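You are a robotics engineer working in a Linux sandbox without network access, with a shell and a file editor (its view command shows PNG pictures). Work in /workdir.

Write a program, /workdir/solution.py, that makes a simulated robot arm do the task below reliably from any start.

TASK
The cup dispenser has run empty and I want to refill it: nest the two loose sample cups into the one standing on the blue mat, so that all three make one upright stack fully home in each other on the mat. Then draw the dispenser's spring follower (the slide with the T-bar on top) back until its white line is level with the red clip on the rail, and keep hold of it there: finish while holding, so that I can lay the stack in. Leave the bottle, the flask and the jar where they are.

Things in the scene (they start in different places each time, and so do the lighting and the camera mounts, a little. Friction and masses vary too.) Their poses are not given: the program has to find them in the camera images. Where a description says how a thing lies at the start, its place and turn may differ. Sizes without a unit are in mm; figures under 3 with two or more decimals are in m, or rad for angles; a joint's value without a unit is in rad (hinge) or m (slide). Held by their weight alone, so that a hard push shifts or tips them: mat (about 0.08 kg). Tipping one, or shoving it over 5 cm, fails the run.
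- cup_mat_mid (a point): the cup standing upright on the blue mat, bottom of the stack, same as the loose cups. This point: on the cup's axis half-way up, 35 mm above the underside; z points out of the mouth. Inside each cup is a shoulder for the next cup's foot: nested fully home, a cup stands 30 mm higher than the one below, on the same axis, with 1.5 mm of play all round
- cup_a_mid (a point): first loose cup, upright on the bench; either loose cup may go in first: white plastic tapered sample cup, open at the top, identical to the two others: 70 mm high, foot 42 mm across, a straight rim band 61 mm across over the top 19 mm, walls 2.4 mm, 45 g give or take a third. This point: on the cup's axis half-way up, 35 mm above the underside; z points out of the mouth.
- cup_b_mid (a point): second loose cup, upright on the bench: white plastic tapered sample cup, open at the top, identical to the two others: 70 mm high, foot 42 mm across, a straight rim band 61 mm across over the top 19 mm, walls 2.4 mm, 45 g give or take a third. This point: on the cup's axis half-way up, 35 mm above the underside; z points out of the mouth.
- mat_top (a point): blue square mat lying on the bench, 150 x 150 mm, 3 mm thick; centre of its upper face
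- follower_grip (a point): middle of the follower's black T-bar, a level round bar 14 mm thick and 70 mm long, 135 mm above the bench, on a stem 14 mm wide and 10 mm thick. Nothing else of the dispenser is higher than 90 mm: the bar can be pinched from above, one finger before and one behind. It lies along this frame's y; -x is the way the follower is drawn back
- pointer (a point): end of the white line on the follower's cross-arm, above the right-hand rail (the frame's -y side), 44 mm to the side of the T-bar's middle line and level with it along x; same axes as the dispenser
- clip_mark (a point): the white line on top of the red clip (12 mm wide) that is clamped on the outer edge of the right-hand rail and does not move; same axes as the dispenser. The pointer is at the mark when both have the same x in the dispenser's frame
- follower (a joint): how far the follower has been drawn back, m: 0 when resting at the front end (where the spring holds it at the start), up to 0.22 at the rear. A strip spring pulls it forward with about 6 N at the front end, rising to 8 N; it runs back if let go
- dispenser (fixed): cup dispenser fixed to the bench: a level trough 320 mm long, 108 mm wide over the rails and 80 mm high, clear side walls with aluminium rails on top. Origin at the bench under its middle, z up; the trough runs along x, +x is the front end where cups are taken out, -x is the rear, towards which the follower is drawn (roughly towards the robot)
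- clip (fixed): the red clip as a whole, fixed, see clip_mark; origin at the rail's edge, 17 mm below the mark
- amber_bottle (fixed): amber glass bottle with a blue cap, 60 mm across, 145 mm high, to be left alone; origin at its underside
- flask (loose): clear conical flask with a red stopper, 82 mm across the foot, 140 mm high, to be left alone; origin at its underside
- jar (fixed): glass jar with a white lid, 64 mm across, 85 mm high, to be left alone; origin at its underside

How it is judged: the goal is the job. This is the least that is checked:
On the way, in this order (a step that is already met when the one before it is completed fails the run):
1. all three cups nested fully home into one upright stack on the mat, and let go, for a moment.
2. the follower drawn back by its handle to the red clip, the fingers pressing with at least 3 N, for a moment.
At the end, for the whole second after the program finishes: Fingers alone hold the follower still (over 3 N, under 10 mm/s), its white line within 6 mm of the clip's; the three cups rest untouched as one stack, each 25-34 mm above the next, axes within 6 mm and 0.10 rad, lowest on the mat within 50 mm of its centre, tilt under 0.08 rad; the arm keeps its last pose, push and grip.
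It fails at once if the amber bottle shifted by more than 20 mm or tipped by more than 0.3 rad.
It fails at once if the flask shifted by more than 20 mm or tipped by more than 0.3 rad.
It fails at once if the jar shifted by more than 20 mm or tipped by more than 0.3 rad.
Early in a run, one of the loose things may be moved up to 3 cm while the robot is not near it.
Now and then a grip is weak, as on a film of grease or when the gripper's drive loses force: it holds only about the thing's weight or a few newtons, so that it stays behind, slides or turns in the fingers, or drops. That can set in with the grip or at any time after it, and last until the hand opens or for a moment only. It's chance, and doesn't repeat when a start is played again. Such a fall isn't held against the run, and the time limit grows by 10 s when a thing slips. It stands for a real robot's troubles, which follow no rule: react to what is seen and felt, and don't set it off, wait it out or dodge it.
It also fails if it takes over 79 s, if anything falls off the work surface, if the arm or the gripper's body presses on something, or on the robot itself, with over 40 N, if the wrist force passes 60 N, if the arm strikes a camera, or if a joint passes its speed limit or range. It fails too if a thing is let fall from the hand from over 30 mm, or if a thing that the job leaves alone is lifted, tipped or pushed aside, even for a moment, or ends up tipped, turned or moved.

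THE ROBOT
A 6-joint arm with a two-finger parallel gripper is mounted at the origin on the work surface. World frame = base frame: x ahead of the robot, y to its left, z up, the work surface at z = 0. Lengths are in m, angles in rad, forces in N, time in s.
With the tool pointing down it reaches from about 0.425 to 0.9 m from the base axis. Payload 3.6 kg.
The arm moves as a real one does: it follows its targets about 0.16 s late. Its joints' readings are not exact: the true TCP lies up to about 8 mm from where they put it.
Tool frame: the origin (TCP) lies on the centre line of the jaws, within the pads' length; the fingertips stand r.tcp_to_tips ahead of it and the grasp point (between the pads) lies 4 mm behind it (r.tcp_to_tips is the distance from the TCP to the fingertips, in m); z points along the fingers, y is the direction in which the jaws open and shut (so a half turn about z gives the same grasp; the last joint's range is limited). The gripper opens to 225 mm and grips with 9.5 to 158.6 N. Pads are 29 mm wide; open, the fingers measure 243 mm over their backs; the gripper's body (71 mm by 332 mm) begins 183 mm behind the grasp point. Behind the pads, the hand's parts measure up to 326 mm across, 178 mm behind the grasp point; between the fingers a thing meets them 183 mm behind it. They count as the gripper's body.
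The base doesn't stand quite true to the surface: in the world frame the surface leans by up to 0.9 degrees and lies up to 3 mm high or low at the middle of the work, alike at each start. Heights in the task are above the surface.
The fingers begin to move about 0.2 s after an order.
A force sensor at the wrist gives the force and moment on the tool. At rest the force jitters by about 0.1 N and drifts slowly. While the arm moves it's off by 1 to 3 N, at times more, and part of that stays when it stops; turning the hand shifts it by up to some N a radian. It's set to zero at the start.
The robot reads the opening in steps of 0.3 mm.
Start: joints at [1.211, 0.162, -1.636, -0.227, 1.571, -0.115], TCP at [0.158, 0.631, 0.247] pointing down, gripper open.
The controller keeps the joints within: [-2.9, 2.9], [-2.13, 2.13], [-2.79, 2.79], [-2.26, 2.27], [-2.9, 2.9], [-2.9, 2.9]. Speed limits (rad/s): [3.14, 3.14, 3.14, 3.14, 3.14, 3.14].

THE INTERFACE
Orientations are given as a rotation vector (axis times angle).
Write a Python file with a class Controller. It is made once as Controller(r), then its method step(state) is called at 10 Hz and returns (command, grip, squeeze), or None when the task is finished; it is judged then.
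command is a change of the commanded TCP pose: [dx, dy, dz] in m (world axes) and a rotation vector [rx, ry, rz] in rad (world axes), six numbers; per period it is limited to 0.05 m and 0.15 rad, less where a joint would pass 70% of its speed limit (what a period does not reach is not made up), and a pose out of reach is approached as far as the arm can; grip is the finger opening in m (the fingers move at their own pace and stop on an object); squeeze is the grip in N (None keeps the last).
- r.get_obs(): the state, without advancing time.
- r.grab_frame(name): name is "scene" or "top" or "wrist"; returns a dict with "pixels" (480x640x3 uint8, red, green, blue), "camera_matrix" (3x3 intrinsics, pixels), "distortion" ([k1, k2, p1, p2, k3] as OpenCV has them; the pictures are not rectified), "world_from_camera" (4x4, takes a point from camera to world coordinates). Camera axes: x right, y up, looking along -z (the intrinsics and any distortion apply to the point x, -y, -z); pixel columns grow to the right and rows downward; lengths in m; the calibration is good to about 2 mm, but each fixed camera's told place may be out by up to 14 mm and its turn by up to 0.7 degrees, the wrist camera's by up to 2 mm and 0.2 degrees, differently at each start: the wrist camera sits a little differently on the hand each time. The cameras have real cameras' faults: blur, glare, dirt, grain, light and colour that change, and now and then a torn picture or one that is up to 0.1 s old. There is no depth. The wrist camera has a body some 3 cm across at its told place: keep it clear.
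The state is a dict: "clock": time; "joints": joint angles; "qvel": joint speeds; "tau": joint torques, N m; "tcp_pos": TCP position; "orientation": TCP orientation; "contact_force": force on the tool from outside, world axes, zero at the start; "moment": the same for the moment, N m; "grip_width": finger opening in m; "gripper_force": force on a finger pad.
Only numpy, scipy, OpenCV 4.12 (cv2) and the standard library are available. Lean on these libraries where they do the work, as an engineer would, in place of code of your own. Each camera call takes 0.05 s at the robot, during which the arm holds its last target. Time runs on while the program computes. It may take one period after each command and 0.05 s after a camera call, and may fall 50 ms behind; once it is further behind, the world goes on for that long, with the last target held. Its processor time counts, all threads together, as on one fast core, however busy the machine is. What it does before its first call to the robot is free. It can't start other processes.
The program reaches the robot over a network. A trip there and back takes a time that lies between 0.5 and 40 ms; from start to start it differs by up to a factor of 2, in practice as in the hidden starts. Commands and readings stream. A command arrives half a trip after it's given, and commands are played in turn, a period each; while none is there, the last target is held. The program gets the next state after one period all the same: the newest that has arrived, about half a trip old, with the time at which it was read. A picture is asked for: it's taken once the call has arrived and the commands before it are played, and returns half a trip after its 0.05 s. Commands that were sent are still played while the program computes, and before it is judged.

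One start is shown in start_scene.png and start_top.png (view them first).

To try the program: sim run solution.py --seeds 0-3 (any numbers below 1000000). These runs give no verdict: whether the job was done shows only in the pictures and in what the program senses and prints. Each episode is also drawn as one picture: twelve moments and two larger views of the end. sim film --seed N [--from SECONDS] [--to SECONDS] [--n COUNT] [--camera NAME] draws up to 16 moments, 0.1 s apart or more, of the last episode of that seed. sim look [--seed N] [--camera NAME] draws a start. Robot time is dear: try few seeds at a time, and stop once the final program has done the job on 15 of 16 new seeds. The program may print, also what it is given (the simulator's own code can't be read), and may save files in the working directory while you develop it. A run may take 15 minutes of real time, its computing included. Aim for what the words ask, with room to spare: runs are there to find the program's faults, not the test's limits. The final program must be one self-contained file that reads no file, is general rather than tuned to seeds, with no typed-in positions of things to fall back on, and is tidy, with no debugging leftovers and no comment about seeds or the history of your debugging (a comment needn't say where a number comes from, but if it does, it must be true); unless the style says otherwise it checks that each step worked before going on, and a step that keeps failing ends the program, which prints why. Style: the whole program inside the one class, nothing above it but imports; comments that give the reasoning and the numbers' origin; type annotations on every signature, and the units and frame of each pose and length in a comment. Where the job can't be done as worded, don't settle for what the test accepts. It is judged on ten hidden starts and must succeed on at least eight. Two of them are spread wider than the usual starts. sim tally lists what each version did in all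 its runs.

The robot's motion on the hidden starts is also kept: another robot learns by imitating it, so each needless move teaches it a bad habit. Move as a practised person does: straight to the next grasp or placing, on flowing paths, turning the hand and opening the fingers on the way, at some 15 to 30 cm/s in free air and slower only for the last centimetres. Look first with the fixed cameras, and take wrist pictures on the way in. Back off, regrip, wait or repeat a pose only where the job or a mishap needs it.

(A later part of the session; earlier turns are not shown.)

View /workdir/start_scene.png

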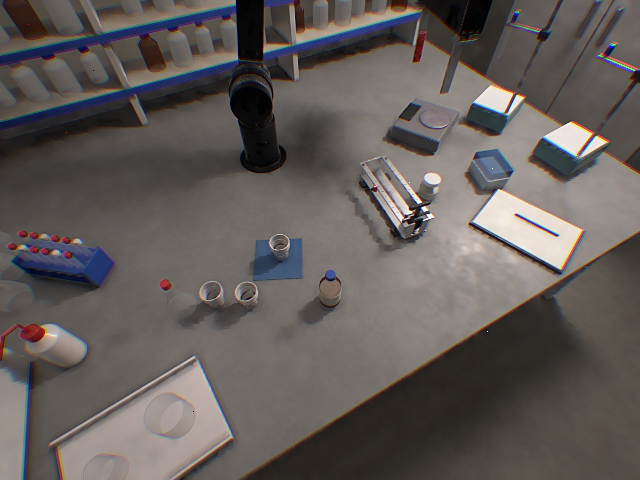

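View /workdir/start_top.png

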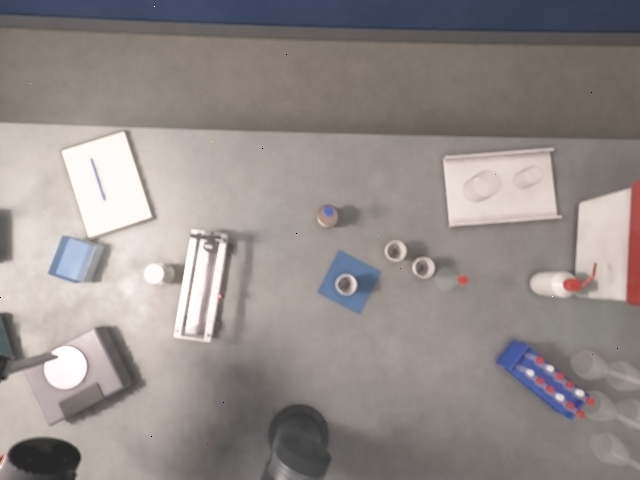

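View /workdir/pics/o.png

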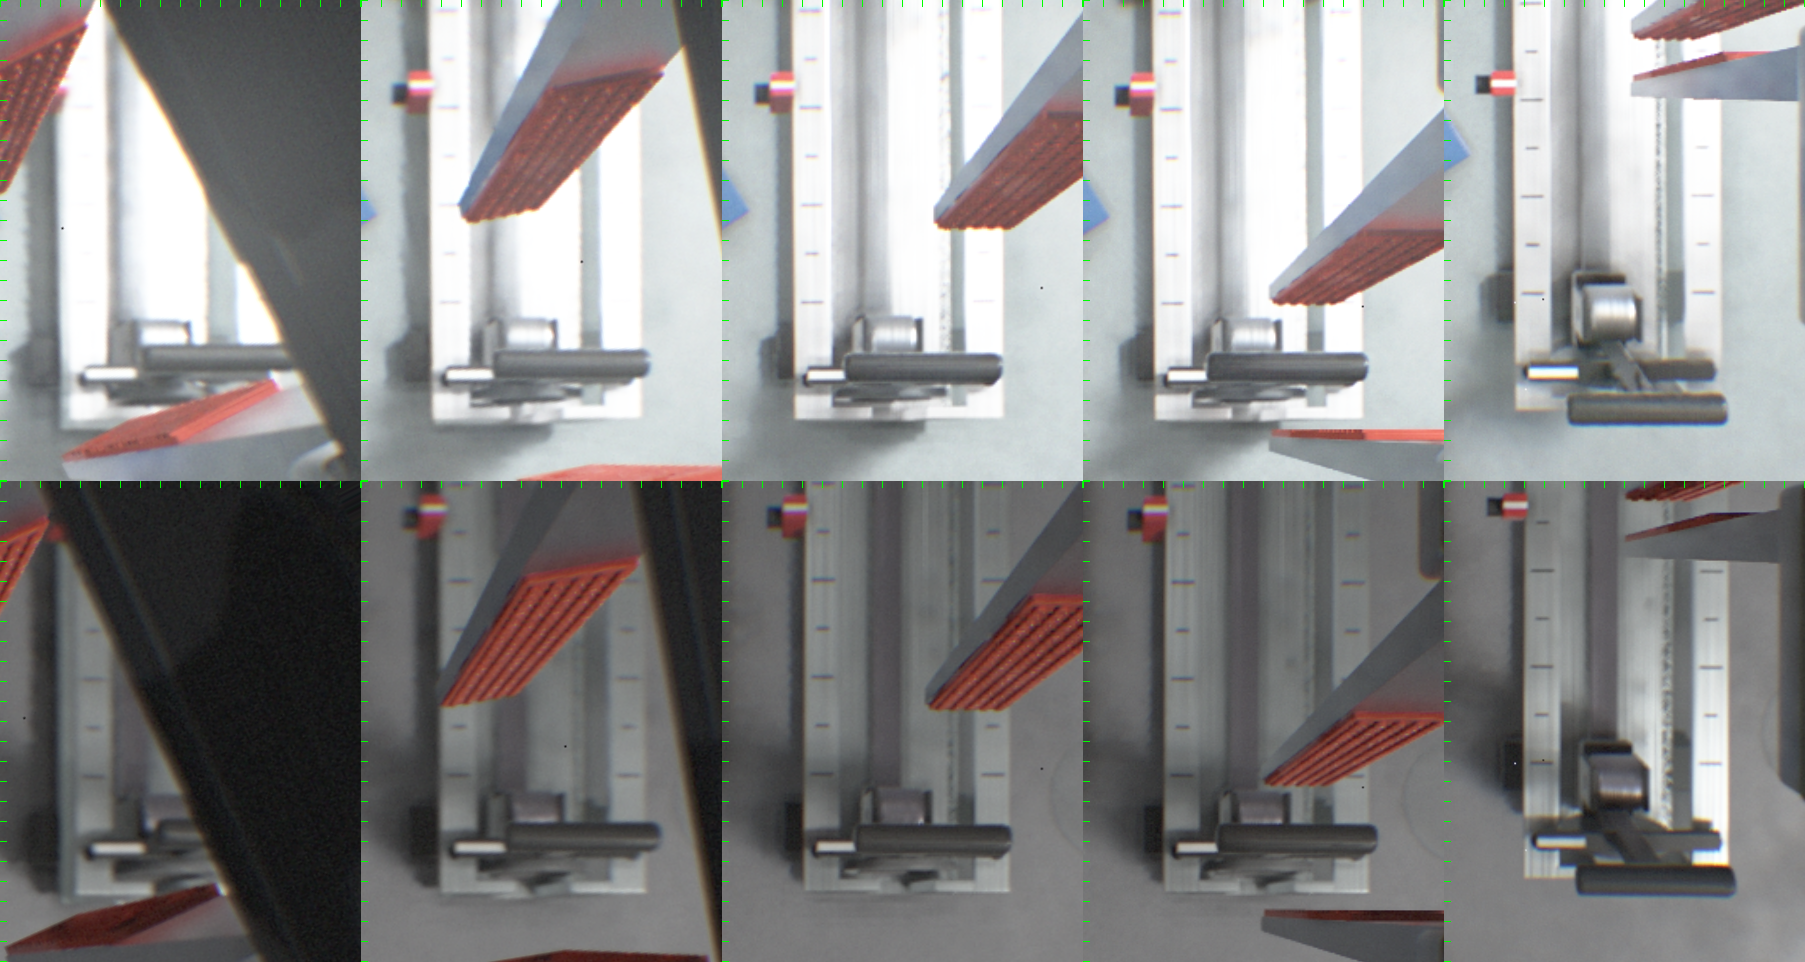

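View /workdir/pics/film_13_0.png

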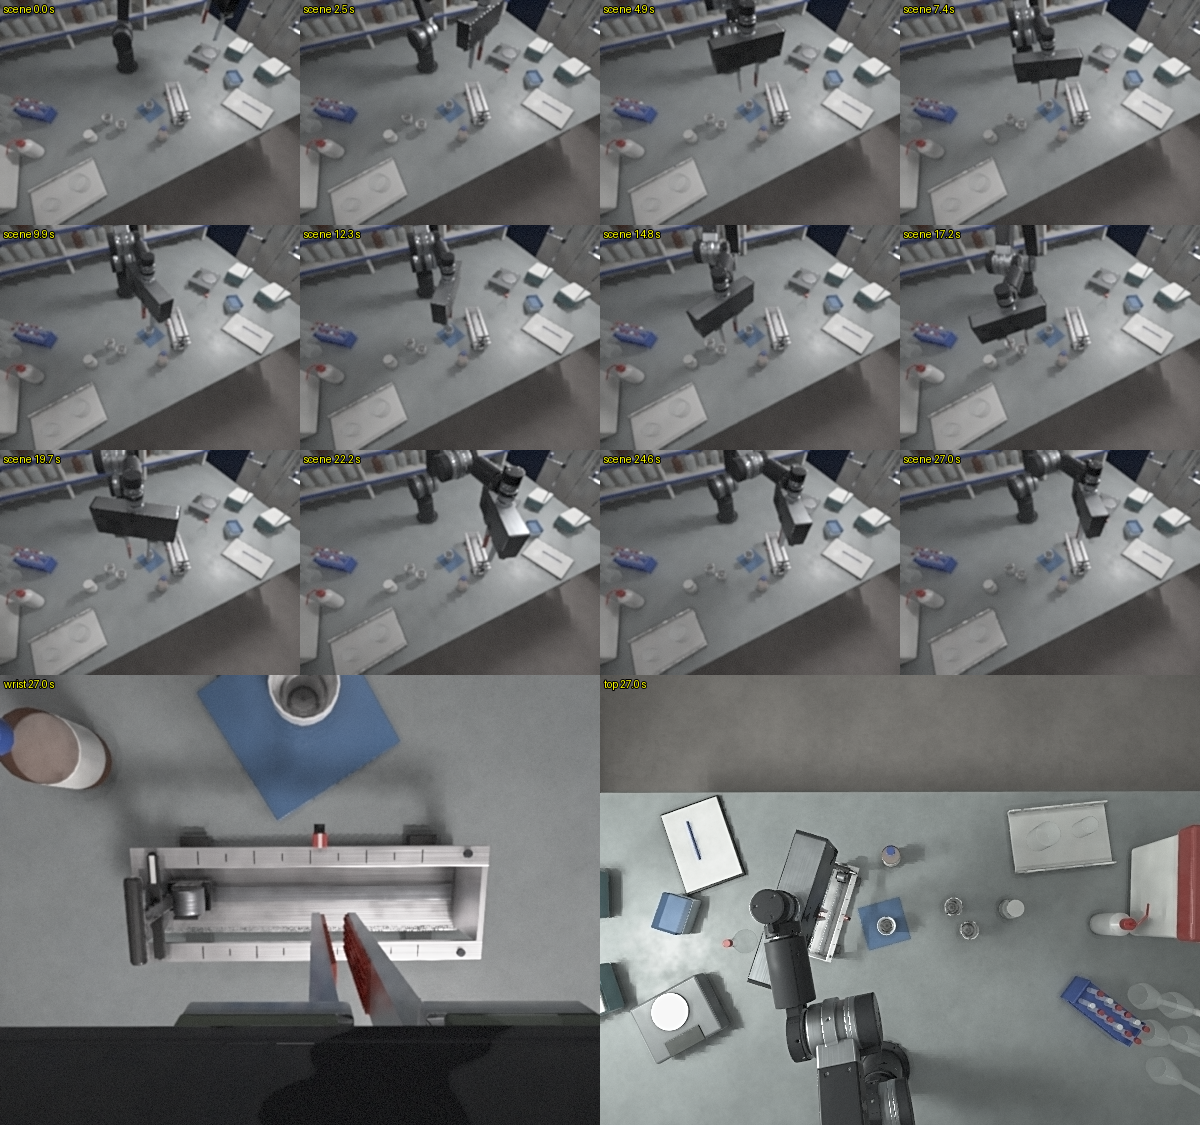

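```bash
cd /workdir; cat > solution.py <<'E'
from types import SimpleNamespace as Record
from typing import Any, Callable, Generator, Optional

import cv2
import numpy as np
from scipy import ndimage, optimize
from scipy.spatial import ConvexHull
from scipy.spatial.transform import Rotation


class Controller:
    """Nests two cups into a third, then draws the dispenser's follower to its clip and holds it.

    Units are m, rad, N and s. Points are in the world frame unless a comment says "tool frame".
    A pose is [x, y, z, yaw, pitch] of the TCP in the world frame: yaw is the heading of the tool's
    x axis (the wrist camera's side), pitch a lean about the jaw axis, 0 with the fingers down.
    The job is one generator that yields a command per period.
    """

    Steps = Generator[np.ndarray, None, Any]

    # Sizes and heights above the bench from the task's description, m.
    CUP_HEIGHT = 0.070
    RIM_RADIUS = 0.0305
    FOOT_RADIUS = 0.021
    BAND_HEIGHT = 0.019
    NEST_RISE = 0.030
    MAT_THICKNESS = 0.003
    RAIL_HEIGHT = 0.080
    BAR_HEIGHT = 0.135
    BAR_THICKNESS = 0.014
    # Measured in wrist pictures, m: height of the two white lines, and the distance of the clip's
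    # line from the trough's middle.
    LINE_HEIGHT = 0.088
    CLIP_SIDE = 0.060
    FINGER_THICKNESS = 0.013

    # Fingertips go this far below a cup's rim, m: the pads cover the whole band and still stop
    # 9 mm above the rim of the cup below.
    CUP_BITE = 0.021
    BAR_BITE = 0.018  # fingertips below the bar's middle, m; 27 mm above the rest of the dispenser
    CUP_OPENING = 0.086  # m, 12 mm to spare on each side
    BAR_OPENING = 0.046  # m, 16 mm to spare on each side
    CUP_SQUEEZE = 15.0  # N
    BAR_SQUEEZE = 22.0  # N; well over the spring's 8 N, so both pads stay pressed on the bar
    CLEARANCE = 0.025  # m kept between the hand or its load and anything it passes

    PERIOD = 0.1  # s
    FAST, NEAR, CREEP = 0.29, 0.11, 0.025  # m/s: free air, last centimetres, feeling for contact
    TURN_RATE = 1.05  # rad/s; with steering added it stays under 0.15 rad a period
    BLEND = np.array([1.0, 2.0, 2.0, 1.0]) / 6  # moving average that rounds corners, starts and stops
    TRIES = 4

    # The fixed cameras are searched over the arm's reach ahead of it: middle and half sizes, m.
    BENCH_MIDDLE = np.array([0.56, 0.0])
    BENCH_HALF = np.array([0.36, 0.66])
    COARSE = 0.002  # m per cell of a fixed camera's plan view

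    def __init__(self, r: Any) -> None:
        cv2.setNumThreads(1)
        self.r = r
        self.state: dict = {}
        self.opening = self.CUP_OPENING
        self.squeeze = self.CUP_SQUEEZE
        self.way: list[Record] = []  # waypoints still ahead: pose and speed
        self.ticks = 0
        self.held: Optional[np.ndarray] = None  # centre of the held cup's rim, tool frame
        self.camera_bias = 0.0  # the wrist camera's error along the jaw axis, m, tool frame
        self.job = self._job()

    def step(self, state: dict) -> Optional[tuple[np.ndarray, float, float]]:
        self.state = state
        try:
            return next(self.job), self.opening, self.squeeze
        except StopIteration:
            print("Done: the cups are stacked and the follower is held at the clip.")
        except RuntimeError as reason:
            print(f"Stopped: {reason}.")
        return None

    # ------------------------------------------------------------------ the job

    def _job(self) -> Steps:
        tool = Rotation.from_rotvec(self.state["orientation"]).as_matrix()
        self.pose = np.r_[self.state["tcp_pos"], np.arctan2(tool[1, 0], tool[0, 0]), 0.0]
        self._halt(self.pose)
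        # With the arm at rest, picture and state agree on where the tool is.
        camera = self.r.grab_frame("wrist")["world_from_camera"]
        self.tool_from_camera = np.linalg.inv(self._frame(tool, self.state["tcp_pos"])) @ camera
        if not any(self._survey() for _ in range(self.TRIES)):
            raise RuntimeError("the fixed cameras do not show three cups, the mat and the dispenser")

        mishaps = 0
        while self.loose:
            cup = min(self.loose, key=lambda c: np.linalg.norm(c.pos - self.stack.pos))
            trouble = (yield from self._pick(cup)) or (yield from self._nest())
            if trouble:
                mishaps += 1
                print(f"Trying again: {trouble}.")
                if mishaps > self.TRIES:
                    raise RuntimeError(f"the cups cannot be stacked, {trouble}")
                yield from self._find_cups_again()

        for _ in range(self.TRIES):
            trouble = (yield from self._take_bar()) or (yield from self._draw())
            if not trouble:
                return
            print(f"Trying again: {trouble}.")
            yield from self._let_bar_go()
        raise RuntimeError(f"the follower cannot be held at the clip, {trouble}")

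    def _pick(self, cup: Record) -> Steps:
        """Grips a standing cup by its rim band. Returns what went wrong, or None."""
        self.opening, self.squeeze = self.CUP_OPENING, self.CUP_SQUEEZE
        yaw = self._free_yaw(cup, self.pose[3], self.CUP_OPENING)

        def over_rim(tips: float) -> np.ndarray:
            nonlocal yaw
            if tips > 0 and self._room(cup, np.array([yaw]), self.CUP_OPENING)[0] < 0.012:
                yaw = self._free_yaw(cup, yaw, self.CUP_OPENING)  # something has been moved
            return np.r_[cup.pos + [0, 0, tips + self.r.tcp_to_tips], yaw, 0.0]

        def look() -> None:
            self._look_at_cups(cup)

        cup.sightings = 0
        yield from self._travel(lambda: over_rim(0.03), look)
        if not (yield from self._hover(lambda: over_rim(0.03), look, lambda: cup.sightings >= 2)):
            return "the cup is not where it was seen"
        if (yield from self._lower(lambda: over_rim(-self.CUP_BITE), self.NEAR, 10.0)):
            return "the fingers met something beside the cup"
        if not (yield from self._close(2 * self.RIM_RADIUS)):
            return "the fingers have no firm hold of the cup"
        self.loose = [other for other in self.loose if other is not cup]
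        self.held = np.array([0.0, 0.0, self.r.tcp_to_tips - self.CUP_BITE])
        self.held_sightings = 0
        return None

    def _nest(self) -> Steps:
        """Carries the held cup into the stack and lets go. Returns what went wrong, or None."""
        stack = self.stack
        yaw = self._free_yaw(stack, self.pose[3], self.CUP_OPENING)

        def rim_at(rise: float) -> np.ndarray:
            # Stack and held cup are measured by the same camera, so its mounting error cancels.
            offset = self._rotation(np.r_[0, 0, 0, yaw, 0]).apply(self.held)
            return np.r_[stack.pos + [0, 0, rise] - offset, yaw, 0.0]

        def above() -> np.ndarray:
            return rim_at(self.CUP_HEIGHT + self.CLEARANCE)

        def look() -> None:
            self._look_at_cups(stack)

        yield from self._travel(above, look, self._cup_gone)
        sure = yield from self._hover(above, look, lambda: self._cup_gone() or stack.sightings >= 2)
        if self._cup_gone():
            return "the cup slipped out of the fingers"
        if not sure:
            raise RuntimeError("the wrist camera does not find the cup on the mat")
        # Up to 6 mm past where home should be, in case the heights are out.
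        if not (yield from self._lower(lambda: rim_at(self.NEST_RISE + 0.008), self.NEAR, 8.0)):
            yield from self._lower(lambda: rim_at(self.NEST_RISE - 0.006), self.CREEP, 3.5)
        yield from self._open(self.CUP_OPENING, 2 * self.RIM_RADIUS)
        self.held = None

        # A cup that has caught on the step inside the one below stands 2 cm too high.
        home = stack.pos + [0, 0, self.NEST_RISE]
        for _ in range(self.TRIES):
            rim = self._fit_rim(self._wrist_picture(), home, 0.02)
            if rim is not None and abs(rim[2] - home[2]) < 0.009 and np.linalg.norm((rim - home)[:2]) < 0.007:
                self.stack = self._cup(np.r_[rim[:2], home[2]])
                self.stacked += 1
                return None
            yield self._tick()
        return "the cup is not home in the stack"

    def _cup_gone(self) -> bool:
        return self.state["grip_width"] < 2 * self.FOOT_RADIUS

    def _find_cups_again(self) -> Steps:
        self.opening = self.CUP_OPENING
        for _ in range(15):
            yield self._tick()
        self._wrist_picture()
        raise RuntimeError("no recovery yet")

    def _take_bar(self) -> Steps:
        """Pinches the T-bar, with the camera over the clip's rail. Returns what went wrong, or None."""
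        unit = self.dispenser

        def over_bar(tips: float) -> np.ndarray:
            # Aiming 2 mm to the rear makes a small error draw on the spring, not push on the stop.
            place = self._on_trough(unit.reach - 0.002 + self.camera_bias, 0.0)
            height = self.BAR_HEIGHT + self._bench_height() + tips + self.r.tcp_to_tips
            return np.r_[place, height, unit.yaw - np.pi / 2, 0.0]

        def look() -> None:
            if np.linalg.norm(self.lead[:2] - over_bar(0.0)[:2]) < 0.15:
                self.opening, self.squeeze = self.BAR_OPENING, self.BAR_SQUEEZE
                self._look_at_dispenser()

        unit.sightings = 0
        yield from self._travel(lambda: over_bar(0.035), look)
        if not (yield from self._hover(lambda: over_bar(0.035), look, lambda: unit.sightings >= 2)):
            return "the wrist camera does not find the pointer and the clip"
        if (yield from self._lower(lambda: over_bar(-self.BAR_BITE), self.NEAR, 10.0)):
            return "the fingers met something beside the bar"
        if not (yield from self._close(self.BAR_THICKNESS)):
            return "the fingers have no firm hold of the bar"
        return None

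    def _draw(self) -> Steps:
        """Draws the follower back until the two lines are level. Returns what went wrong, or None."""
        unit = self.dispenser
        self.rest = self.pose.copy()
        idle = self.free_force
        goal = self.pose - np.r_[unit.reach * self._axes(unit.yaw)[0], 0, 0, 0]
        near = goal + np.r_[0.02 * self._axes(unit.yaw)[0], 0, 0, 0]
        self.way = [Record(pose=near, speed=0.16), Record(pose=goal, speed=0.06)]
        level = 0
        for _ in range(80):
            # The rails guide the follower: give way to any load across them, beyond the sensor's 3 N.
            along = np.r_[self._axes(unit.yaw)[0], 0.0]
            load = self.state["contact_force"] - idle
            load -= along * (load @ along)
            self._shift(np.r_[np.clip(1e-4 * (load - np.clip(load, -3.0, 3.0)), -0.001, 0.001), 0, 0])
            yield self._tick()
            if not self._firm(self.BAR_THICKNESS):
                return "the grip on the bar gave way"
            if self._at_rest() and self._look_at_dispenser(drawn=True):
                level = level + 1 if abs(unit.gap) < 0.0015 else 0
                if level == 2:
                    return None
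                if level == 0:
                    self.way = [Record(pose=self.lead - np.r_[unit.gap * along, 0, 0], speed=0.05)]
        return "the two white lines cannot be brought level"

    def _let_bar_go(self) -> Steps:
        raise RuntimeError("no recovery yet")
        yield

    # ------------------------------------------------------------------ gripper

    def _firm(self, width: float) -> bool:
        """Whether the fingers press with at least half the set force on something `width` m thick."""
        return abs(self.state["grip_width"] - width) < 0.004 and self.state["gripper_force"] > self.squeeze / 2

    def _close(self, width: float) -> Steps:
        """Closes on something `width` m thick. Returns whether the hold is firm."""
        # The fingers start 0.2 s late and have 12 mm to go, so the arm has settled when they touch.
        yield self._tick()
        yield self._tick()
        self.opening = 0.0
        for _ in range(12):
            if self.state["gripper_force"] < 1.0:
                self.free_force = self.state["contact_force"]
            yield self._tick()
            if self._firm(width):
                return True
        return False

    def _open(self, opening: float, width: float) -> Steps:
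        """Opens to `opening` m and waits until the pads are clear of a thing `width` m thick."""
        self.opening = opening
        for _ in range(15):
            yield self._tick()
            if self.state["grip_width"] > width + 0.008:
                return
        raise RuntimeError("the fingers do not open")

    # ------------------------------------------------------------------ motion

    def _tick(self) -> np.ndarray:
        """Runs a lead point along the waypoints for a period; the command is its moving average."""
        time_left = self.PERIOD
        while self.way and time_left > 0:
            gap = self.way[0].pose - self.lead
            needed = max(np.linalg.norm(gap[:3]) / self.way[0].speed, np.linalg.norm(gap[3:]) / self.TURN_RATE, 1e-9)
            self.lead = self.lead + gap * min(1.0, time_left / needed)
            if needed <= time_left:
                self.way.pop(0)
            time_left -= needed
        self.trail = np.vstack([self.trail[1:], self.lead])
        before, self.pose = self.pose, self.BLEND @ self.trail
        self.ticks += 1
        turn = self._rotation(self.pose) * self._rotation(before).inv()
        return np.r_[self.pose[:3] - before[:3], turn.as_rotvec()]

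    def _halt(self, pose: np.ndarray) -> None:
        """Drops the rest of the path and makes `pose` the target at once."""
        self.way, self.lead, self.trail = [], pose.copy(), np.tile(pose, (len(self.BLEND), 1))

    def _shift(self, change: np.ndarray) -> None:
        """Moves the rest of the path by a change of pose."""
        self.lead = self.lead + change
        for point in self.way:
            point.pose = point.pose + change

    def _steer(self, goal: np.ndarray) -> bool:
        """Bends the path so that it ends at the pose `goal`. Returns whether it does so by now."""
        error = goal - (self.way[-1].pose if self.way else self.lead)
        most = np.array([0.007, 0.007, 0.007, 0.04, 0.04])  # per period, m and rad
        self._shift(np.clip(error, -most, most))
        return bool(np.all(np.abs(error) <= most))

    def _at_rest(self) -> bool:
        return not self.way and np.ptp(self.trail[:, :3], axis=0).max() < 0.0005 and np.abs(self.state["qvel"]).max() < 0.02

    def _travel(self, aim: Callable[[], np.ndarray], look: Callable[[], None],
                abort: Callable[[], bool] = lambda: False) -> Steps:
        """Moves through free air to the pose `aim()`, which pictures taken on the way keep correcting."""
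        self.way = self._route(aim())
        while self.way and not abort():
            # A picture holds the arm for 0.05 s, so only every third period has one.
            if self.ticks % 3 == 0:
                look()
            if np.linalg.norm(self.lead[:2] - self.way[-1].pose[:2]) < 0.3 and self.lead[2] > self.lifted:
                self._steer(aim())
            yield self._tick()

    def _hover(self, aim: Callable[[], np.ndarray], look: Callable[[], None], sure: Callable[[], bool]) -> Steps:
        """Stays at `aim()` only for as long as the target is not `sure()`. Returns whether it is."""
        for _ in range(15):
            look()
            if self._steer(aim()) and sure():
                return True
            yield self._tick()
        return False

    def _lower(self, aim: Callable[[], np.ndarray], speed: float, limit: float) -> Steps:
        """Goes down to the pose `aim()` at `speed` m/s. Stops and returns True on `limit` N from below."""
        if speed > self.CREEP:
            self.free_force = self.state["contact_force"]
        self.way = [Record(pose=aim(), speed=speed)]
        while self.way or (speed <= self.CREEP and not self._at_rest()):
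            yield self._tick()
            if self.state["contact_force"][2] - self.free_force[2] > limit:
                self._halt(np.r_[self.pose[:2], self.state["tcp_pos"][2], self.pose[3:]])
                return True
        return False

    def _route(self, goal: np.ndarray) -> list[Record]:
        """Waypoints from the lead point to the pose `goal`: a string pulled taut over all in the way."""
        start = self.lead
        share = np.linspace(0.0, 1.0, 41)
        path = start + share[:, None] * (goal - start)
        # The turn is done by three quarters of the way, so the last pictures are taken at the final yaw.
        path[:, 3:] = start[3:] + np.minimum(share / 0.75, 1.0)[:, None] * (goal - start)[3:]
        # Bow the path outwards where it would pass inside the arm's nearest reach (0.425 m).
        radius = np.linalg.norm(path[:, :2], axis=1)
        bow = 4 * share * (1 - share)
        lack = min(0.43, radius[0], radius[-1]) - radius
        path[:, :2] *= (1 + bow * max(0.0, (lack[1:-1] / bow[1:-1]).max()) / radius)[:, None]

        hang = self.r.tcp_to_tips if self.held is None else self.held[2] + self.CUP_HEIGHT
        span = (self.opening if self.held is None else 2 * self.RIM_RADIUS) / 2 + self.FINGER_THICKNESS
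        # The first 25 mm go straight up, out of the stack or off the bench.
        floor = np.full(len(share), min(start[2], goal[2]))
        floor[0], floor[-1] = start[2] + (self.CLEARANCE if start[2] < 0.2 else 0.0), goal[2]
        for x, y, size, height in self._obstacles():
            close = np.hypot(path[:, 0] - x, path[:, 1] - y) < size + span + self.CLEARANCE
            floor[close] = np.maximum(floor[close], height + hang + self.CLEARANCE)
        outline = np.vstack([np.c_[share, floor], [[0.0, -1.0], [1.0, -1.0]]])
        corners = sorted(k for k in ConvexHull(outline).vertices if k < len(share))
        path[:, 2] = np.interp(share, share[corners], floor[corners])
        self.lifted = start[2] + 0.02 if start[2] < 0.2 else 0.0

        points = np.vstack([path, goal])
        to_go = np.cumsum(np.linalg.norm(np.diff(np.vstack([start, points])[:, :3], axis=0), axis=1)[::-1])[::-1]
        speeds = np.interp(to_go, [0.02, 0.07], [self.NEAR, self.FAST])
        speeds[0] = 0.18
        return [Record(pose=pose, speed=speed) for pose, speed in zip(points, speeds)]

    def _obstacles(self, skip: Optional[Record] = None) -> np.ndarray:
        """Everything on the bench but `skip`, as upright cylinders: rows of x, y, radius, top, m."""
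        rows = [[*cup.pos[:2], self.RIM_RADIUS, cup.pos[2]] for cup in [self.stack, *self.loose] if cup is not skip]
        rows += [[*place, 0.030, 0.145] for place in self.bottles]
        rows += [[*place, 0.032, 0.085] for place in self.jars]
        for place in self.flasks:  # a cone: wide below, only the neck above
            rows += [[*place, 0.041, 0.060], [*place, 0.026, 0.140]]
        reach = self.dispenser.reach
        rows += [[*self._on_trough(reach - back, 0.0), 0.065, 0.090] for back in np.linspace(0.02, 0.26, 7)]
        rows += [[*self._on_trough(reach, 0.0), 0.036, self.BAR_HEIGHT + self.BAR_THICKNESS / 2]]
        return np.array(rows)

    def _room(self, cup: Record, yaws: np.ndarray, opening: float) -> np.ndarray:
        """For each yaw, the gap in m between fingers `opening` m apart around a cup and its neighbours."""
        others = self._obstacles(cup)
        others = others[others[:, 3] > cup.pos[2] - self.CUP_BITE - 0.005]
        jaw = (opening + self.FINGER_THICKNESS) / 2 * np.c_[np.sin(yaws), -np.cos(yaws)]
        fingers = cup.pos[:2] + np.stack([jaw, -jaw])
        gaps = np.linalg.norm(fingers[:, :, None] - others[:, :2], axis=-1) - others[:, 2]
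        return gaps.min(axis=(0, 2)) - 0.015  # half a pad's width

    def _free_yaw(self, cup: Record, now: float, opening: float) -> float:
        """The yaw nearest `now` that leaves the fingers room around a cup."""
        # The last joint is at 0 when the yaw points away from the base; 2.3 rad is well within its range.
        yaws = np.arctan2(cup.pos[1], cup.pos[0]) + np.linspace(-2.3, 2.3, 93)
        yaws = np.append(yaws, np.clip(now, yaws[0], yaws[-1]))
        cost = 0.3 * np.abs(yaws - now) + 100 * np.maximum(0.03 - self._room(cup, yaws, opening), 0.0)
        # Each yaw is also a stage on the way to the one for the T-bar.
        cost += 0.32 * np.abs(yaws - (self.dispenser.yaw - np.pi / 2))
        if cup is not self.stack:
            # The camera sees the stack past the held cup only if it lies ahead or to the side.
            bearing = np.arctan2(*(self.stack.pos - cup.pos)[1::-1])
            cost += 1.5 * np.maximum(0.2 - np.cos(yaws - bearing), 0.0)
        else:
            cost += 0.1 * np.abs(yaws - now)
        return float(yaws[cost.argmin()])

    # ------------------------------------------------------------------ geometry

    @staticmethod
    def _rotation(pose: np.ndarray) -> Rotation:
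        """World-from-tool rotation of a pose."""
        return Rotation.from_euler("ZYX", [pose[3], pose[4], np.pi])

    @staticmethod
    def _frame(rotation: np.ndarray, origin: np.ndarray) -> np.ndarray:
        return np.vstack([np.c_[rotation, origin], [0, 0, 0, 1]])

    @staticmethod
    def _axes(yaw: float) -> np.ndarray:
        """Rows: the level unit vectors along a heading and to its left."""
        return np.array([[np.cos(yaw), np.sin(yaw)], [-np.sin(yaw), np.cos(yaw)]])

    def _on_trough(self, ahead: float, left: float) -> np.ndarray:
        """World x, y of the point `ahead` m in front of the clip's line and `left` m off the trough's middle."""
        return self.dispenser.clip + np.array([ahead, left + self.CLIP_SIDE]) @ self._axes(self.dispenser.yaw)

    def _bench_height(self) -> float:
        """World z of the bench as the arm has it, m, from the measured top of the stack."""
        return self.stack.pos[2] - self.MAT_THICKNESS - self.CUP_HEIGHT - (self.stacked - 1) * self.NEST_RISE

    @staticmethod
    def _cup(rim: np.ndarray) -> Record:
        """A standing cup: the centre of its rim and how well that is known (inverse covariance, 1/m^2)."""
        return Record(pos=rim, weight=np.diag([0.02, 0.02, 0.004]) ** 0 * 0 + np.diag(np.array([0.02, 0.02, 0.005]) ** -2.0),
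                      sightings=0, doubt=None)

    # ------------------------------------------------------------------ pictures

    def _picture(self, name: str) -> dict:
        """A camera's picture with a fourth channel that is 255 where the pixel shows the scene."""
        picture = dict(self.r.grab_frame(name))
        picture["pixels"] = cv2.cvtColor(picture["pixels"], cv2.COLOR_RGB2RGBA)
        return picture

    def _wrist_picture(self) -> dict:
        """A wrist picture with the hand masked out."""
        picture = self._picture("wrist")
        # The parts below are in the tool frame and 3 mm oversize, for the camera's mounting error.
        half = self.r.get_obs()["grip_width"] / 2
        for side in (-1, 1):
            self._mask(picture, np.array([[x, side * y, z] for x in (-0.0175, 0.0175) for z in (0.011, -0.18)
                                          for y in (half - 0.003, half + (0.010 if z > 0 else 0.018))]))
        picture["pixels"][332:, :, 3] = 0  # the gripper's body fills the picture from here down
        return picture

    def _mask(self, picture: dict, points: np.ndarray) -> None:
        """Masks the convex body spanned by `points` (tool frame, m) in a wrist picture."""
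        corners = self._project(dict(picture, world_from_camera=self.tool_from_camera), points)
        hull = cv2.convexHull(corners.astype(np.int32))
        seen = np.ascontiguousarray(picture["pixels"][..., 3])
        picture["pixels"][..., 3] = cv2.fillConvexPoly(seen, hull, 0)

    @staticmethod
    def _project(picture: dict, points: np.ndarray) -> np.ndarray:
        """Pixel column and row of each point."""
        pose = picture["world_from_camera"]
        local = (points.reshape(-1, 3) - pose[:3, 3]) @ pose[:3, :3] * [1, -1, -1]
        pixels, _ = cv2.projectPoints(local, np.zeros(3), np.zeros(3), picture["camera_matrix"], np.asarray(picture["distortion"]))
        return pixels.reshape(*points.shape[:-1], 2).astype(np.float32)

    def _plan(self, picture: dict, middle: np.ndarray, height: float, half: tuple[float, float], cell: float,
              yaw: float = 0.0) -> tuple[np.ndarray, np.ndarray]:
        """The level plane at `height` seen square-on, and where it is visible.

        Rows run along the heading `yaw` and columns to its left, `cell` m apart, `half` m each way from `middle`.
        """
        rows, columns = np.round(np.array(half) / cell).astype(int)
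        ahead, left = np.c_[self._axes(yaw) * cell, [0, 0]]
        corner = np.r_[middle[:2], height] - rows * ahead - columns * left
        pose = picture["world_from_camera"]
        ray_from_cell = np.diag([1, -1, -1]) @ pose[:3, :3].T @ np.c_[left, ahead, corner - pose[:3, 3]]
        maps = cv2.initUndistortRectifyMap(picture["camera_matrix"], np.asarray(picture["distortion"]), np.linalg.inv(ray_from_cell),
                                           np.eye(3), (2 * columns + 1, 2 * rows + 1), cv2.CV_16SC2)
        view = cv2.remap(picture["pixels"], *maps, cv2.INTER_LINEAR)
        return view[..., :3].astype(np.float32), cv2.erode(view[..., 3], np.ones((5, 5))) == 255

    @staticmethod
    def _edges(view: np.ndarray, seen: np.ndarray) -> tuple[np.ndarray, np.ndarray]:
        """Brightness gradient along rows and columns, levelled so that any clear edge has a size near 1."""
        grey = cv2.GaussianBlur(cv2.cvtColor(view, cv2.COLOR_RGB2GRAY), (0, 0), 0.8)
        down, across = cv2.Sobel(grey, -1, 0, 1), cv2.Sobel(grey, -1, 1, 0)
        size = cv2.magnitude(down, across)
        scale = seen / (size + 3 * np.median(size[::4, ::4]) + 2)
        return down * scale, across * scale

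    @staticmethod
    def _ring(edges: tuple[np.ndarray, np.ndarray], radius: float) -> np.ndarray:
        """For each cell, the mean outward gradient on a circle of `radius` cells around it."""
        down, across = np.mgrid[-int(radius) - 3:int(radius) + 4, -int(radius) - 3:int(radius) + 4]
        distance = np.hypot(down, across) + 1e-9
        weight = np.exp(-((distance - radius) / 1.2) ** 2)
        weight /= weight.sum() * distance
        return cv2.filter2D(edges[0], -1, weight * down) + cv2.filter2D(edges[1], -1, weight * across)

    @staticmethod
    def _colours(view: np.ndarray, seen: np.ndarray) -> tuple[np.ndarray, np.ndarray]:
        """Redness and blueness, with the light's colour taken from the grey bench. Amber is not red."""
        grey = np.median(view[::4, ::4][seen[::4, ::4]], axis=0) + 1
        red, green, blue = cv2.split(cv2.transform(view, np.diag(1 / grey)))
        scale = seen / ((red + green + blue) / 3 + 0.25)
        return (red - green - np.abs(green - blue)) * scale, (blue - np.maximum(red, green)) * scale

    @staticmethod
    def _spots(image: np.ndarray, radius: float) -> np.ndarray:
        """Response to bright spots of about `radius` cells."""
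        return cv2.GaussianBlur(image, (0, 0), 0.45 * radius) - cv2.GaussianBlur(image, (0, 0), 1.25 * radius)

    @staticmethod
    def _peaks(score: np.ndarray, middle: np.ndarray, cell: float, least: float) -> list[np.ndarray]:
        """World x, y of a plan's peaks over `least`, at least 3 cm apart, best first."""
        size = 2 * round(0.03 / cell) + 1
        cells = np.argwhere((score == cv2.dilate(score, np.ones((size, size)))) & (score > least))
        cells = cells[np.argsort(-score[tuple(cells.T)])]
        return list(middle[:2] + (cells - np.array(score.shape) // 2) * cell)

    # ------------------------------------------------------------------ fixed cameras

    def _survey(self) -> bool:
        """Finds everything to within about 2 cm in the two fixed cameras. Returns whether it did."""
        pictures = [self._picture("top"), self._picture("scene")]
        cell, middle = self.COARSE, self.BENCH_MIDDLE

        def plans(height: float) -> list[tuple[np.ndarray, np.ndarray]]:
            return [self._plan(picture, middle, height, self.BENCH_HALF, cell) for picture in pictures]

        def in_both(scores: list[np.ndarray]) -> np.ndarray:
            # Only what really lies at the plan's height falls on the same place in both views.
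            top, scene = (cv2.GaussianBlur(cv2.dilate(np.maximum(s, 0), np.ones((7, 7))), (0, 0), 2) for s in scores)
            return np.sqrt(top * scene)

        # A cup is a ring that darkens outwards and inwards. From above the dark inside starts at a
        # radius of 20 mm, seen from the side at 25 mm.
        rings = []
        for plan, inside in zip(plans(self.CUP_HEIGHT), (0.020, 0.025)):
            edges = self._edges(*plan)
            rings.append(np.sqrt(np.maximum(-self._ring(edges, 0.0325 / cell), 0) * np.maximum(self._ring(edges, inside / cell), 0)))
        # The cameras' told poses are out by up to 3 cm each: bring both to where the cups coincide.
        match = cv2.matchTemplate(rings[1] ** 3, rings[0][32:-32, 32:-32] ** 3, cv2.TM_CCORR)
        apart = np.array(np.unravel_index(match.argmax(), match.shape)) - 32
        for k, part in enumerate((0.5, -0.5)):
            rings[k] = ndimage.shift(rings[k], part * apart, order=0)
            pictures[k]["world_from_camera"] = self._frame(np.eye(3), np.r_[part * apart * cell, 0]) @ pictures[k]["world_from_camera"]
        cups = self._peaks(in_both(rings), middle, cell, 0.35)[:3]
        if len(cups) < 3:
            return False
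        around = [sum(self._blue_share(picture, cup) for picture in pictures) for cup in cups]
        self.stack = self._cup(np.r_[cups.pop(int(np.argmax(around))), self.CUP_HEIGHT + self.MAT_THICKNESS])
        self.stacked = 1
        self.loose = [self._cup(np.r_[cup, self.CUP_HEIGHT]) for cup in cups]

        low = plans(0.085)  # the jar's lid and the clip
        edges = [self._edges(*plan) for plan in low]
        red = in_both([self._spots(self._colours(*plan)[0], 0.007 / cell) for plan in low])
        if max(around) < 0.3 or not self._find_dispenser(pictures, edges, red):
            return False

        def apart_from_work(places: list[np.ndarray]) -> list[np.ndarray]:
            known = [cup.pos[:2] for cup in [self.stack, *self.loose]]
            known += [self._on_trough(self.dispenser.reach - back, 0.0) for back in np.linspace(0.0, 0.28, 15)]
            return [place for place in places if np.linalg.norm(known - place, axis=1).min() > 0.072]

        # Look-alikes among the clutter are kept: an obstacle too many does no harm.
        high = [self._colours(*plan) for plan in plans(0.137)]  # the stopper and the cap
        self.flasks, self.bottles = (
            apart_from_work(self._peaks(in_both([self._spots(view[k], 0.013 / cell) for view in high]), middle, cell, 0.1))
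            for k in (0, 1))
        self.jars = apart_from_work(self._peaks(in_both([-self._ring(e, 0.032 / cell) for e in edges]), middle, cell, 0.3))[:2]
        return True

    def _blue_share(self, picture: dict, place: np.ndarray) -> float:
        """How much of the bench within 5 cm of `place` (world x, y) is the mat's blue."""
        blue = self._colours(*self._plan(picture, place, 0.0, (0.2, 0.2), 0.005))[1]
        return float(np.mean(blue[30:-30, 30:-30] > 0.1))

    def _find_dispenser(self, pictures: list[dict], edges: list[tuple[np.ndarray, np.ndarray]], red: np.ndarray) -> bool:
        """Finds the clip, the trough's heading and the T-bar, given the survey's edge and redness plans."""
        cell = self.COARSE
        # Doubling the gradient's angle makes parallel edges add up, whichever side is the brighter.
        doubled = sum((down + 1j * across) ** 2 for down, across in edges)
        grain = ndimage.uniform_filter(doubled, round(0.12 / cell))
        best = None
        for clip in self._peaks(red * np.abs(grain).astype(np.float32), self.BENCH_MIDDLE, cell, 0.002)[:5]:
            at = tuple(np.round((clip - self.BENCH_MIDDLE + self.BENCH_HALF) / cell).astype(int))
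            yaw = np.angle(-grain[at]) / 2  # along the edges, pointing away from the robot
            yaw, straightness = self._rail_heading(pictures, clip, yaw + np.linspace(-0.15, 0.15, 11), 0.125, cell)
            if best is None or straightness > best[0]:
                best = straightness, clip, yaw
        if best is None or best[0] < 0.2:
            return False
        _, clip, yaw = best
        yaw, _ = self._rail_heading(pictures, clip, yaw + np.linspace(-0.03, 0.03, 7), 0.125, cell)
        self.dispenser = Record(clip=clip, yaw=yaw, sightings=0)
        # The T-bar is the darkest stripe across the trough at its own height, 4 to 24 cm before the clip.
        views = [self._plan(p, self._on_trough(0.14, 0.0), self.BAR_HEIGHT, (0.10, 0.026), cell, yaw)[0] for p in pictures]
        shade = sum(np.log(ndimage.gaussian_filter1d(view.mean(axis=(1, 2)), 2) + 5) for view in views)
        self.dispenser.reach = 0.04 + cell * shade.argmin()
        return True

    def _rail_heading(self, pictures: list[dict], clip: np.ndarray, yaws: np.ndarray, width: float, cell: float) -> tuple[float, float]:
        """The yaw along which the edges within `width` m left of the clip run straightest, and how straight."""
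        scores = np.zeros(len(yaws))
        for k, yaw in enumerate(yaws):
            middle = clip + np.array([0.03, width / 2 - 0.005]) @ self._axes(yaw)
            for picture in pictures:
                view, seen = self._plan(picture, middle, self.RAIL_HEIGHT, (0.09, width / 2 + 0.005), cell, yaw)
                slope = cv2.Sobel(view[..., 1], -1, 1, 0)
                slope *= seen / (np.abs(slope) + 0.16 * view[..., 1].mean() + 1)
                scores[k] += np.mean(slope.mean(axis=0) ** 2)
        return float(yaws[scores.argmax()]), float(scores.max())

    # ------------------------------------------------------------------ wrist camera

    def _in_view(self, camera: np.ndarray, point: np.ndarray) -> bool:
        """Whether a point lies in the free part of the picture of a wrist camera at the 4x4 pose `camera`."""
        right, up, back = (point - camera[:3, 3]) @ camera[:3, :3]
        return abs(right) < -0.6 * back and 0.18 * back < up < -0.43 * back

    def _look_at_cups(self, target: Record) -> None:
        """Takes a wrist picture if it would show `target` or the held cup, and updates all that it shows."""
        tool = self._frame(Rotation.from_rotvec(self.state["orientation"]).as_matrix(), self.state["tcp_pos"])
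        if self.held is None and not self._in_view(tool @ self.tool_from_camera, target.pos):
            return
        picture = self._wrist_picture()
        camera = picture["world_from_camera"]
        if self.held is not None:
            self._look_at_held_cup(picture)
        for cup in [self.stack, *self.loose]:
            if self._in_view(camera, cup.pos):
                # The search covers the survey's error plus the 3 cm by which a thing may be moved.
                rim = self._fit_rim(picture, cup.pos, 0.048)
                if rim is not None:
                    self._update(cup, rim, camera[:3, 3])
        for k, flask in enumerate(self.flasks):
            if self._in_view(camera, np.r_[flask, 0.137]):
                view, seen = self._plan(picture, flask, 0.137, (0.07, 0.07), self.COARSE)
                if seen.mean() > 0.5:
                    spots = self._spots(self._colours(view, seen)[0], 0.013 / self.COARSE)
                    self.flasks[k] = (self._peaks(spots, flask, self.COARSE, 0.15) or [flask])[0]

    def _look_at_held_cup(self, picture: dict) -> None:
        """Measures where the cup sits in the fingers, then masks it out of the picture."""
        upright = np.diag([1.0, -1.0, -1.0, 1.0])  # the tool frame with z turned up, like the world's
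        rim = self._fit_rim(dict(picture, world_from_camera=upright @ self.tool_from_camera), self.held * [1, -1, -1], 0.012)
        if rim is not None:
            self.held_sightings += 1
            self.held += (rim * [1, -1, -1] - self.held) * max(1 / self.held_sightings, 0.5)
            self.camera_bias = self.held[1]  # the jaws centre the cup, so this is the camera's own error
        turn = np.linspace(0, 2 * np.pi, 24)
        circle = np.c_[np.cos(turn), np.sin(turn), 0 * turn]
        outline = ((self.RIM_RADIUS, 0.0), (self.RIM_RADIUS, self.BAND_HEIGHT), (self.FOOT_RADIUS, self.CUP_HEIGHT))
        self._mask(picture, np.vstack([self.held + [0, 0, depth] + (radius + 0.002) * circle for radius, depth in outline]))

    def _fit_rim(self, picture: dict, guess: np.ndarray, search: float) -> Optional[np.ndarray]:
        """Centre of a level cup rim within `search` m of `guess`; its height comes from its apparent size."""
        cell, border = 0.0015, 24
        half = search + border * cell
        view, seen = self._plan(picture, guess, guess[2], (half, half), cell)
        edges = self._edges(view, seen)
        score = (0.5 * self._ring(edges, 0.027 / cell) - self._ring(edges, 0.0315 / cell))[border:-border, border:-border]
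        if score.max() < 0.3:
            return None
        centre = guess[:2] + (np.array(np.unravel_index(score.argmax(), score.shape)) - np.array(score.shape) // 2) * cell

        # On each of 64 spokes the rim's outer edge is the steepest fall in brightness.
        turn = np.linspace(0, 2 * np.pi, 64, endpoint=False)
        spokes = np.c_[np.cos(turn), np.sin(turn), np.ones(64)]
        offsets = np.linspace(-0.0035, 0.0035, 29)
        circle = np.r_[centre, self.RIM_RADIUS]
        for _ in range(2):
            points = circle[:2] + spokes[:, None, :2] * (circle[2] + offsets)[:, None]
            points = np.dstack([points, np.full(points.shape[:2], guess[2])])
            samples = cv2.remap(picture["pixels"], self._project(picture, points), None, cv2.INTER_LINEAR)
            fall = -ndimage.gaussian_filter1d(samples[..., 1].astype(float), 2, axis=1, order=1)
            usable = (samples[:, 6:-6, 3].min(axis=1) == 255) & (fall.max(axis=1) > 0.5)
            if usable.sum() < 28:
                return None
            found = offsets[fall.argmax(axis=1)][usable] * 1e3  # mm
            fit = optimize.least_squares(lambda x: spokes[usable] @ x - found, np.zeros(3), lambda x: spokes[usable],
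                                         loss="cauchy", f_scale=0.35, ftol=1e-3)
            circle = circle + fit.x * 1e-3
        if np.sum(np.abs(fit.fun) < 0.6) < 28:
            return None
        eye = picture["world_from_camera"][:3, 3]
        return eye + (np.r_[circle[:2], guess[2]] - eye) * self.RIM_SEEN / circle[2]

    RIM_SEEN = 0.0304

    def _update(self, cup: Record, rim: np.ndarray, eye: np.ndarray) -> None:
        """Merges a sighting of a rim from the camera position `eye` into what is known of a cup."""
        ray = (rim - eye) / np.linalg.norm(rim - eye)
        along = np.outer(ray, ray)
        across = np.eye(3) - along
        if abs(rim[2] - cup.pos[2]) > 0.018:
            return  # a rim at another height is not this cup's
        if np.linalg.norm(across @ (rim - cup.pos)) > 0.004:
            # A torn picture or a moved cup: believe it only once a second picture agrees.
            agreed = cup.doubt is not None and np.linalg.norm(across @ (rim - cup.doubt)) < 0.004
            if cup.sightings and not agreed:
                cup.doubt, cup.sightings = rim, 1
                return
            cup.weight, cup.sightings = self._cup(rim).weight, int(agreed)
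        # Repeated sightings scatter by about 1 mm across the line of sight and 4 mm along it.
        # Older ones fade, since the arm's and the camera's errors change with the pose.
        weight = across / 0.001 ** 2 + along / 0.004 ** 2
        cup.weight = 0.5 * cup.weight + weight
        cup.pos = cup.pos + np.linalg.solve(cup.weight, weight @ (rim - cup.pos))
        cup.sightings, cup.doubt = cup.sightings + 1, None

    def _look_at_dispenser(self, drawn: bool = False) -> bool:
        """Measures the clip's line, the rails' heading and the pointer. Returns whether all were seen.

        The pointer's distance ahead of the clip goes to `gap` if the follower is `drawn`, else to `reach`.
        """
        unit, picture, cell = self.dispenser, self._wrist_picture(), 0.0005
        height = self.LINE_HEIGHT + self._bench_height()
        view, seen = self._plan(picture, unit.clip, height, (0.045, 0.045), 0.001, unit.yaw)
        if seen.mean() < 0.5:
            return False
        red = self._colours(view, seen)[0]
        # Two red cheeks 4 mm either side of a line that is not red, over the clip's 12 mm.
        red = cv2.blur(red, (9, 3))
        score = np.minimum(np.roll(red, 4, axis=0), np.roll(red, -4, axis=0)) - 0.7 * red
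        score = cv2.GaussianBlur(score, (0, 0), 1.0) * ndimage.minimum_filter(seen, 13)
        if score.max() < 0.08:
            return False
        peak = np.array(ndimage.center_of_mass(np.maximum(score - 0.6 * score.max(), 0)))
        unit.clip = unit.clip + (peak - np.array(score.shape) // 2) * 0.001 @ self._axes(unit.yaw)
        if not drawn:
            unit.yaw, _ = self._rail_heading([picture], unit.clip, unit.yaw + np.linspace(-0.04, 0.04, 21), 0.03, 0.001)

        # The pointer is a 5 mm white line on a 10 mm black arm; it is read 33 to 43 mm off the middle.
        expected = 0.0 if drawn else unit.reach
        view, seen = self._plan(picture, self._on_trough(expected, -0.038), height, (0.035, 0.005), cell, unit.yaw)
        shade = np.log(ndimage.gaussian_filter1d(view[..., 1].mean(axis=1), 1.5) + 10)
        score = (shade - np.maximum(np.roll(shade, 8), np.roll(shade, -8))) * ndimage.minimum_filter1d(seen.all(axis=1), 21)
        if score.max() < 0.2:
            return False
        gap = expected + (score.argmax() - len(score) // 2) * cell
        if drawn:
            unit.gap = gap
        else:
            unit.sightings = unit.sightings + 1 if abs(gap - unit.reach) < 0.004 else 1
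            unit.reach = gap
        return True
E
cat > dev/wrap.py <<'E'

import pickle as _pk, time as _t, os as _os
_Base=Controller
class Controller(_Base):
    def __init__(s,r):
        class P:
            tcp_to_tips=r.tcp_to_tips
            get_obs=r.get_obs
            def grab_frame(p,n):
                f=r.grab_frame(n)
                if n=='top' and s.fh is None:
                    s.tag='%05d'%(f['world_from_camera'][0,3]*1e5)
                    s.fh=open('/workdir/data/r%s.pkl'%s.tag,'wb');print('tag',s.tag)
                s.rec('frame',name=n,f=f);return f
        s.fh=None;s.buf=[]
        _Base.__init__(s,P())
    def rec(s,k,**d):
        s.buf.append(dict(d,k=k,t=s.state['clock']))
        if s.fh:
            for b in s.buf:_pk.dump(b,s.fh)
            s.buf=[];s.fh.flush()
    def step(s,st):
        t=_t.process_time()
        try: o=_Base.step(s,st)
        except Exception:
            import traceback;traceback.print_exc();print(traceback.format_exc());return None
        ch=[];g=s.job
        while g is not None and hasattr(g,'gi_code'): ch.append(g.gi_code.co_name);g=g.gi_yieldfrom
        s.rec('st',st=st,pose=s.pose.copy(),op=s.opening,ph='/'.join(c[1:] for c in ch[1:]),cpu=_t.process_time()-t)
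        return o
    def _survey(s):
        o=_Base._survey(s)
        if o: s.rec('msg',m='survey stack %s loose %s disp %s flasks %s bottles %s jars %s'%(s.stack.pos.round(3),[c.pos.round(3) for c in s.loose],s.dispenser,np.round(s.flasks,2).tolist(),np.round(s.bottles,2).tolist(),np.round(s.jars,2).tolist()))
        return o
    def _fit_rim(s,p,g,*a):
        o=_Base._fit_rim(s,p,g,*a);s.rec('msg',m='rim %s -> %s'%((g*1e3).round(1),None if o is None else (o*1e3).round(1)));return o
    def _look_at_dispenser(s,*a,**k):
        o=_Base._look_at_dispenser(s,*a,**k);s.rec('msg',m='disp %s %s'%(o,s.dispenser));return o
E
cat > dev/run.sh <<'E'
#!/bin/bash
cd /workdir; cat solution.py dev/wrap.py $2 > dev/logged.py; sim run dev/logged.py --seeds $1
E
chmod +x dev/run.sh
cat > dev/log.py <<'E'
from util import *
import sys
def read(tag):
    fh=open(f'/workdir/data/r{tag}.pkl','rb');L=[]
    while 1:
        try:L.append(pickle.load(fh))
        except Exception:return L
if __name__=='__main__':
    a=float(sys.argv[2]) if len(sys.argv)>2 else 0;b=float(sys.argv[3]) if len(sys.argv)>3 else 999
    for e in read(sys.argv[1]):
        if not a<=e['t']<=b:continue
        if e['k']=='msg':print('        ',e['m'])
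        if e['k']=='st' and len(sys.argv)<5:
            s=e['st'];print('%.2f %-12s'%(e['t'],e['ph']),'%.0f %.0f %.1f %.2f'%(*s['tcp_pos']*1e3,e['pose'][3]),'cz%.1f'%(e['pose'][2]*1e3),'F %.1f %.1f %.1f'%tuple(s['contact_force']),'w%.1f g%.1f'%(s['grip_width']*1e3,s['gripper_force']),'cpu%.0f'%(e['cpu']*1e3))
E
cat > dev/sv.py <<'E'
from util import *
import sys,time;sys.path.insert(0,'/workdir')
from solution import Controller
for i in range(12):
  for k in range(1):
    d=load(i)
    class R:
        tcp_to_tips=.008
        def grab_frame(s,n):return d[n][k]
    c=Controller(R());t=time.time();ok=c._survey()
    print(i,ok,'%.2f'%(time.time()-t),c.stack.pos[:2],[x.pos[:2] for x in c.loose])
    if ok:print('    ',c.dispenser.clip,'%.2f %.3f'%(c.dispenser.yaw,c.dispenser.reach),'F',np.round(c.flasks,2).tolist(),'B',np.round(c.bottles,2).tolist(),'J',np.round(c.jars,2).tolist())
E
python3 dev/sv.py
```

```text
0 True 0.38 [ 0.472 -0.012] [array([ 0.534, -0.234]), array([ 0.446, -0.298])]
     [0.504 0.116] -0.30 0.142 F [[0.43, 0.47], [0.21, -0.66], [0.3, -0.66], [0.3, -0.57], [0.24, -0.61]] B [[0.71, -0.03], [0.29, -0.59], [0.23, -0.66]] J [[0.53, -0.43], [0.28, 0.61]]
1 True 0.35 [ 0.426 -0.088] [array([ 0.646, -0.178]), array([ 0.472, -0.372])]
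     [0.454 0.214] 0.28 0.154 F [[0.27, -0.66], [0.56, -0.37], [0.22, -0.66], [0.31, -0.55], [0.51, -0.12], [0.26, -0.6]] B [[0.73, -0.01], [0.24, -0.66], [0.31, -0.58], [0.3, -0.62]] J [[0.42, 0.49], [0.6, -0.36]]
2 True 0.33 [ 0.44  -0.138] [array([ 0.512, -0.254]), array([ 0.528, -0.388])]
     [0.51  0.174] -0.24 0.144 F [[0.28, -0.66], [0.22, -0.66], [0.46, 0.39], [0.31, -0.56]] B [[0.71, -0.02], [0.25, -0.66], [0.31, -0.58], [0.3, -0.62], [0.2, -0.64]] J [[0.47, -0.49], [0.49, 0.13]]
3 True 0.32 [ 0.488 -0.174] [array([ 0.57 , -0.338]), array([ 0.528, -0.424])]
     [0.502 0.198] 0.05 0.160 F [[0.59, 0.4], [0.31, -0.66], [0.31, -0.57], [0.23, -0.65]] B [[0.73, -0.01], [0.31, -0.6], [0.25, -0.66]] J [[0.4, -0.48], [0.39, 0.16]]
4 True 0.30 [ 0.454 -0.096] [array([ 0.42, -0.28]), array([ 0.572, -0.178])]
     [0.466 0.196] -0.26 0.146 F [[0.46, -0.52], [0.2, -0.66], [0.27, -0.66], [0.29, -0.56], [0.3, -0.62]] B [[0.7, -0.02], [0.29, -0.59], [0.23, -0.66]] J [[0.52, 0.4], [0.53, 0.13]]
5 True 0.27 [ 0.542 -0.012] [array([ 0.552, -0.234]), array([ 0.406, -0.348])]
     [0.444 0.194] -0.13 0.162 F [[0.59, 0.38], [0.3, -0.66], [0.21, -0.66], [0.31, -0.56]] B [[0.72, -0.11], [0.3, -0.59], [0.24, -0.66]] J [[0.46, -0.42], [0.25, 0.56]]
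6 True 0.29 [ 0.566 -0.082] [array([ 0.618, -0.326]), array([ 0.544, -0.242])]
     [0.404 0.146] -0.06 0.130 F [[0.52, 0.37], [0.31, -0.66], [0.31, -0.57], [0.59, 0.66], [0.23, -0.65]] B [[0.81, -0.03], [0.31, -0.6], [0.25, -0.66]] J [[0.41, -0.44], [0.28, 0.59]]
7 True 0.29 [ 0.536 -0.018] [array([ 0.48 , -0.188]), array([ 0.56, -0.42])]
     [0.508 0.112] -0.16 0.160 F [[0.44, -0.51], [0.21, -0.66], [0.27, -0.66], [0.3, -0.56]] B [[0.71, -0.1], [0.24, -0.66], [0.3, -0.59]] J [[0.41, 0.41], [0.59, 0.05]]
8 True 0.31 [ 0.418 -0.248] [array([ 0.608, -0.314]), array([ 0.57 , -0.412])]
     [0.53  0.198] 0.17 0.140 F [[0.49, -0.48], [0.23, -0.66], [0.31, -0.66], [0.31, -0.57]] B [[0.76, -0.17], [0.31, -0.6], [0.31, -0.63], [0.26, -0.66]] J [[0.48, 0.39], [0.78, -0.55]]
9 True 0.35 [ 0.47  -0.236] [array([ 0.622, -0.286]), array([ 0.538, -0.404])]
     [0.47  0.166] 0.18 0.146 F [[0.27, -0.66], [0.22, -0.66], [0.55, -0.54], [0.31, -0.56], [0.32, -0.61], [0.56, -0.23]] B [[0.71, -0.18], [0.24, -0.66], [0.31, -0.58], [0.2, -0.64], [0.3, -0.62]] J [[0.53, 0.47], [0.26, 0.58]]
10 True 0.37 [ 0.564 -0.076] [array([ 0.394, -0.326]), array([ 0.532, -0.366])]
     [0.542 0.094] -0.21 0.150 F [[0.27, -0.66], [0.21, -0.66], [0.59, 0.41], [0.31, -0.56], [0.25, -0.6]] B [[0.71, -0.19], [0.24, -0.66], [0.3, -0.58]] J [[0.46, -0.47], [0.29, 0.6]]
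11 True 0.31 [ 0.448 -0.07 ] [array([ 0.554, -0.236]), array([ 0.654, -0.244])]
     [0.398 0.17 ] -0.27 0.160 F [[0.41, 0.51], [0.3, -0.66], [0.29, -0.57]] B [[0.68, -0.0], [0.29, -0.6]] J [[0.49, -0.5], [0.47, 0.1]]
```

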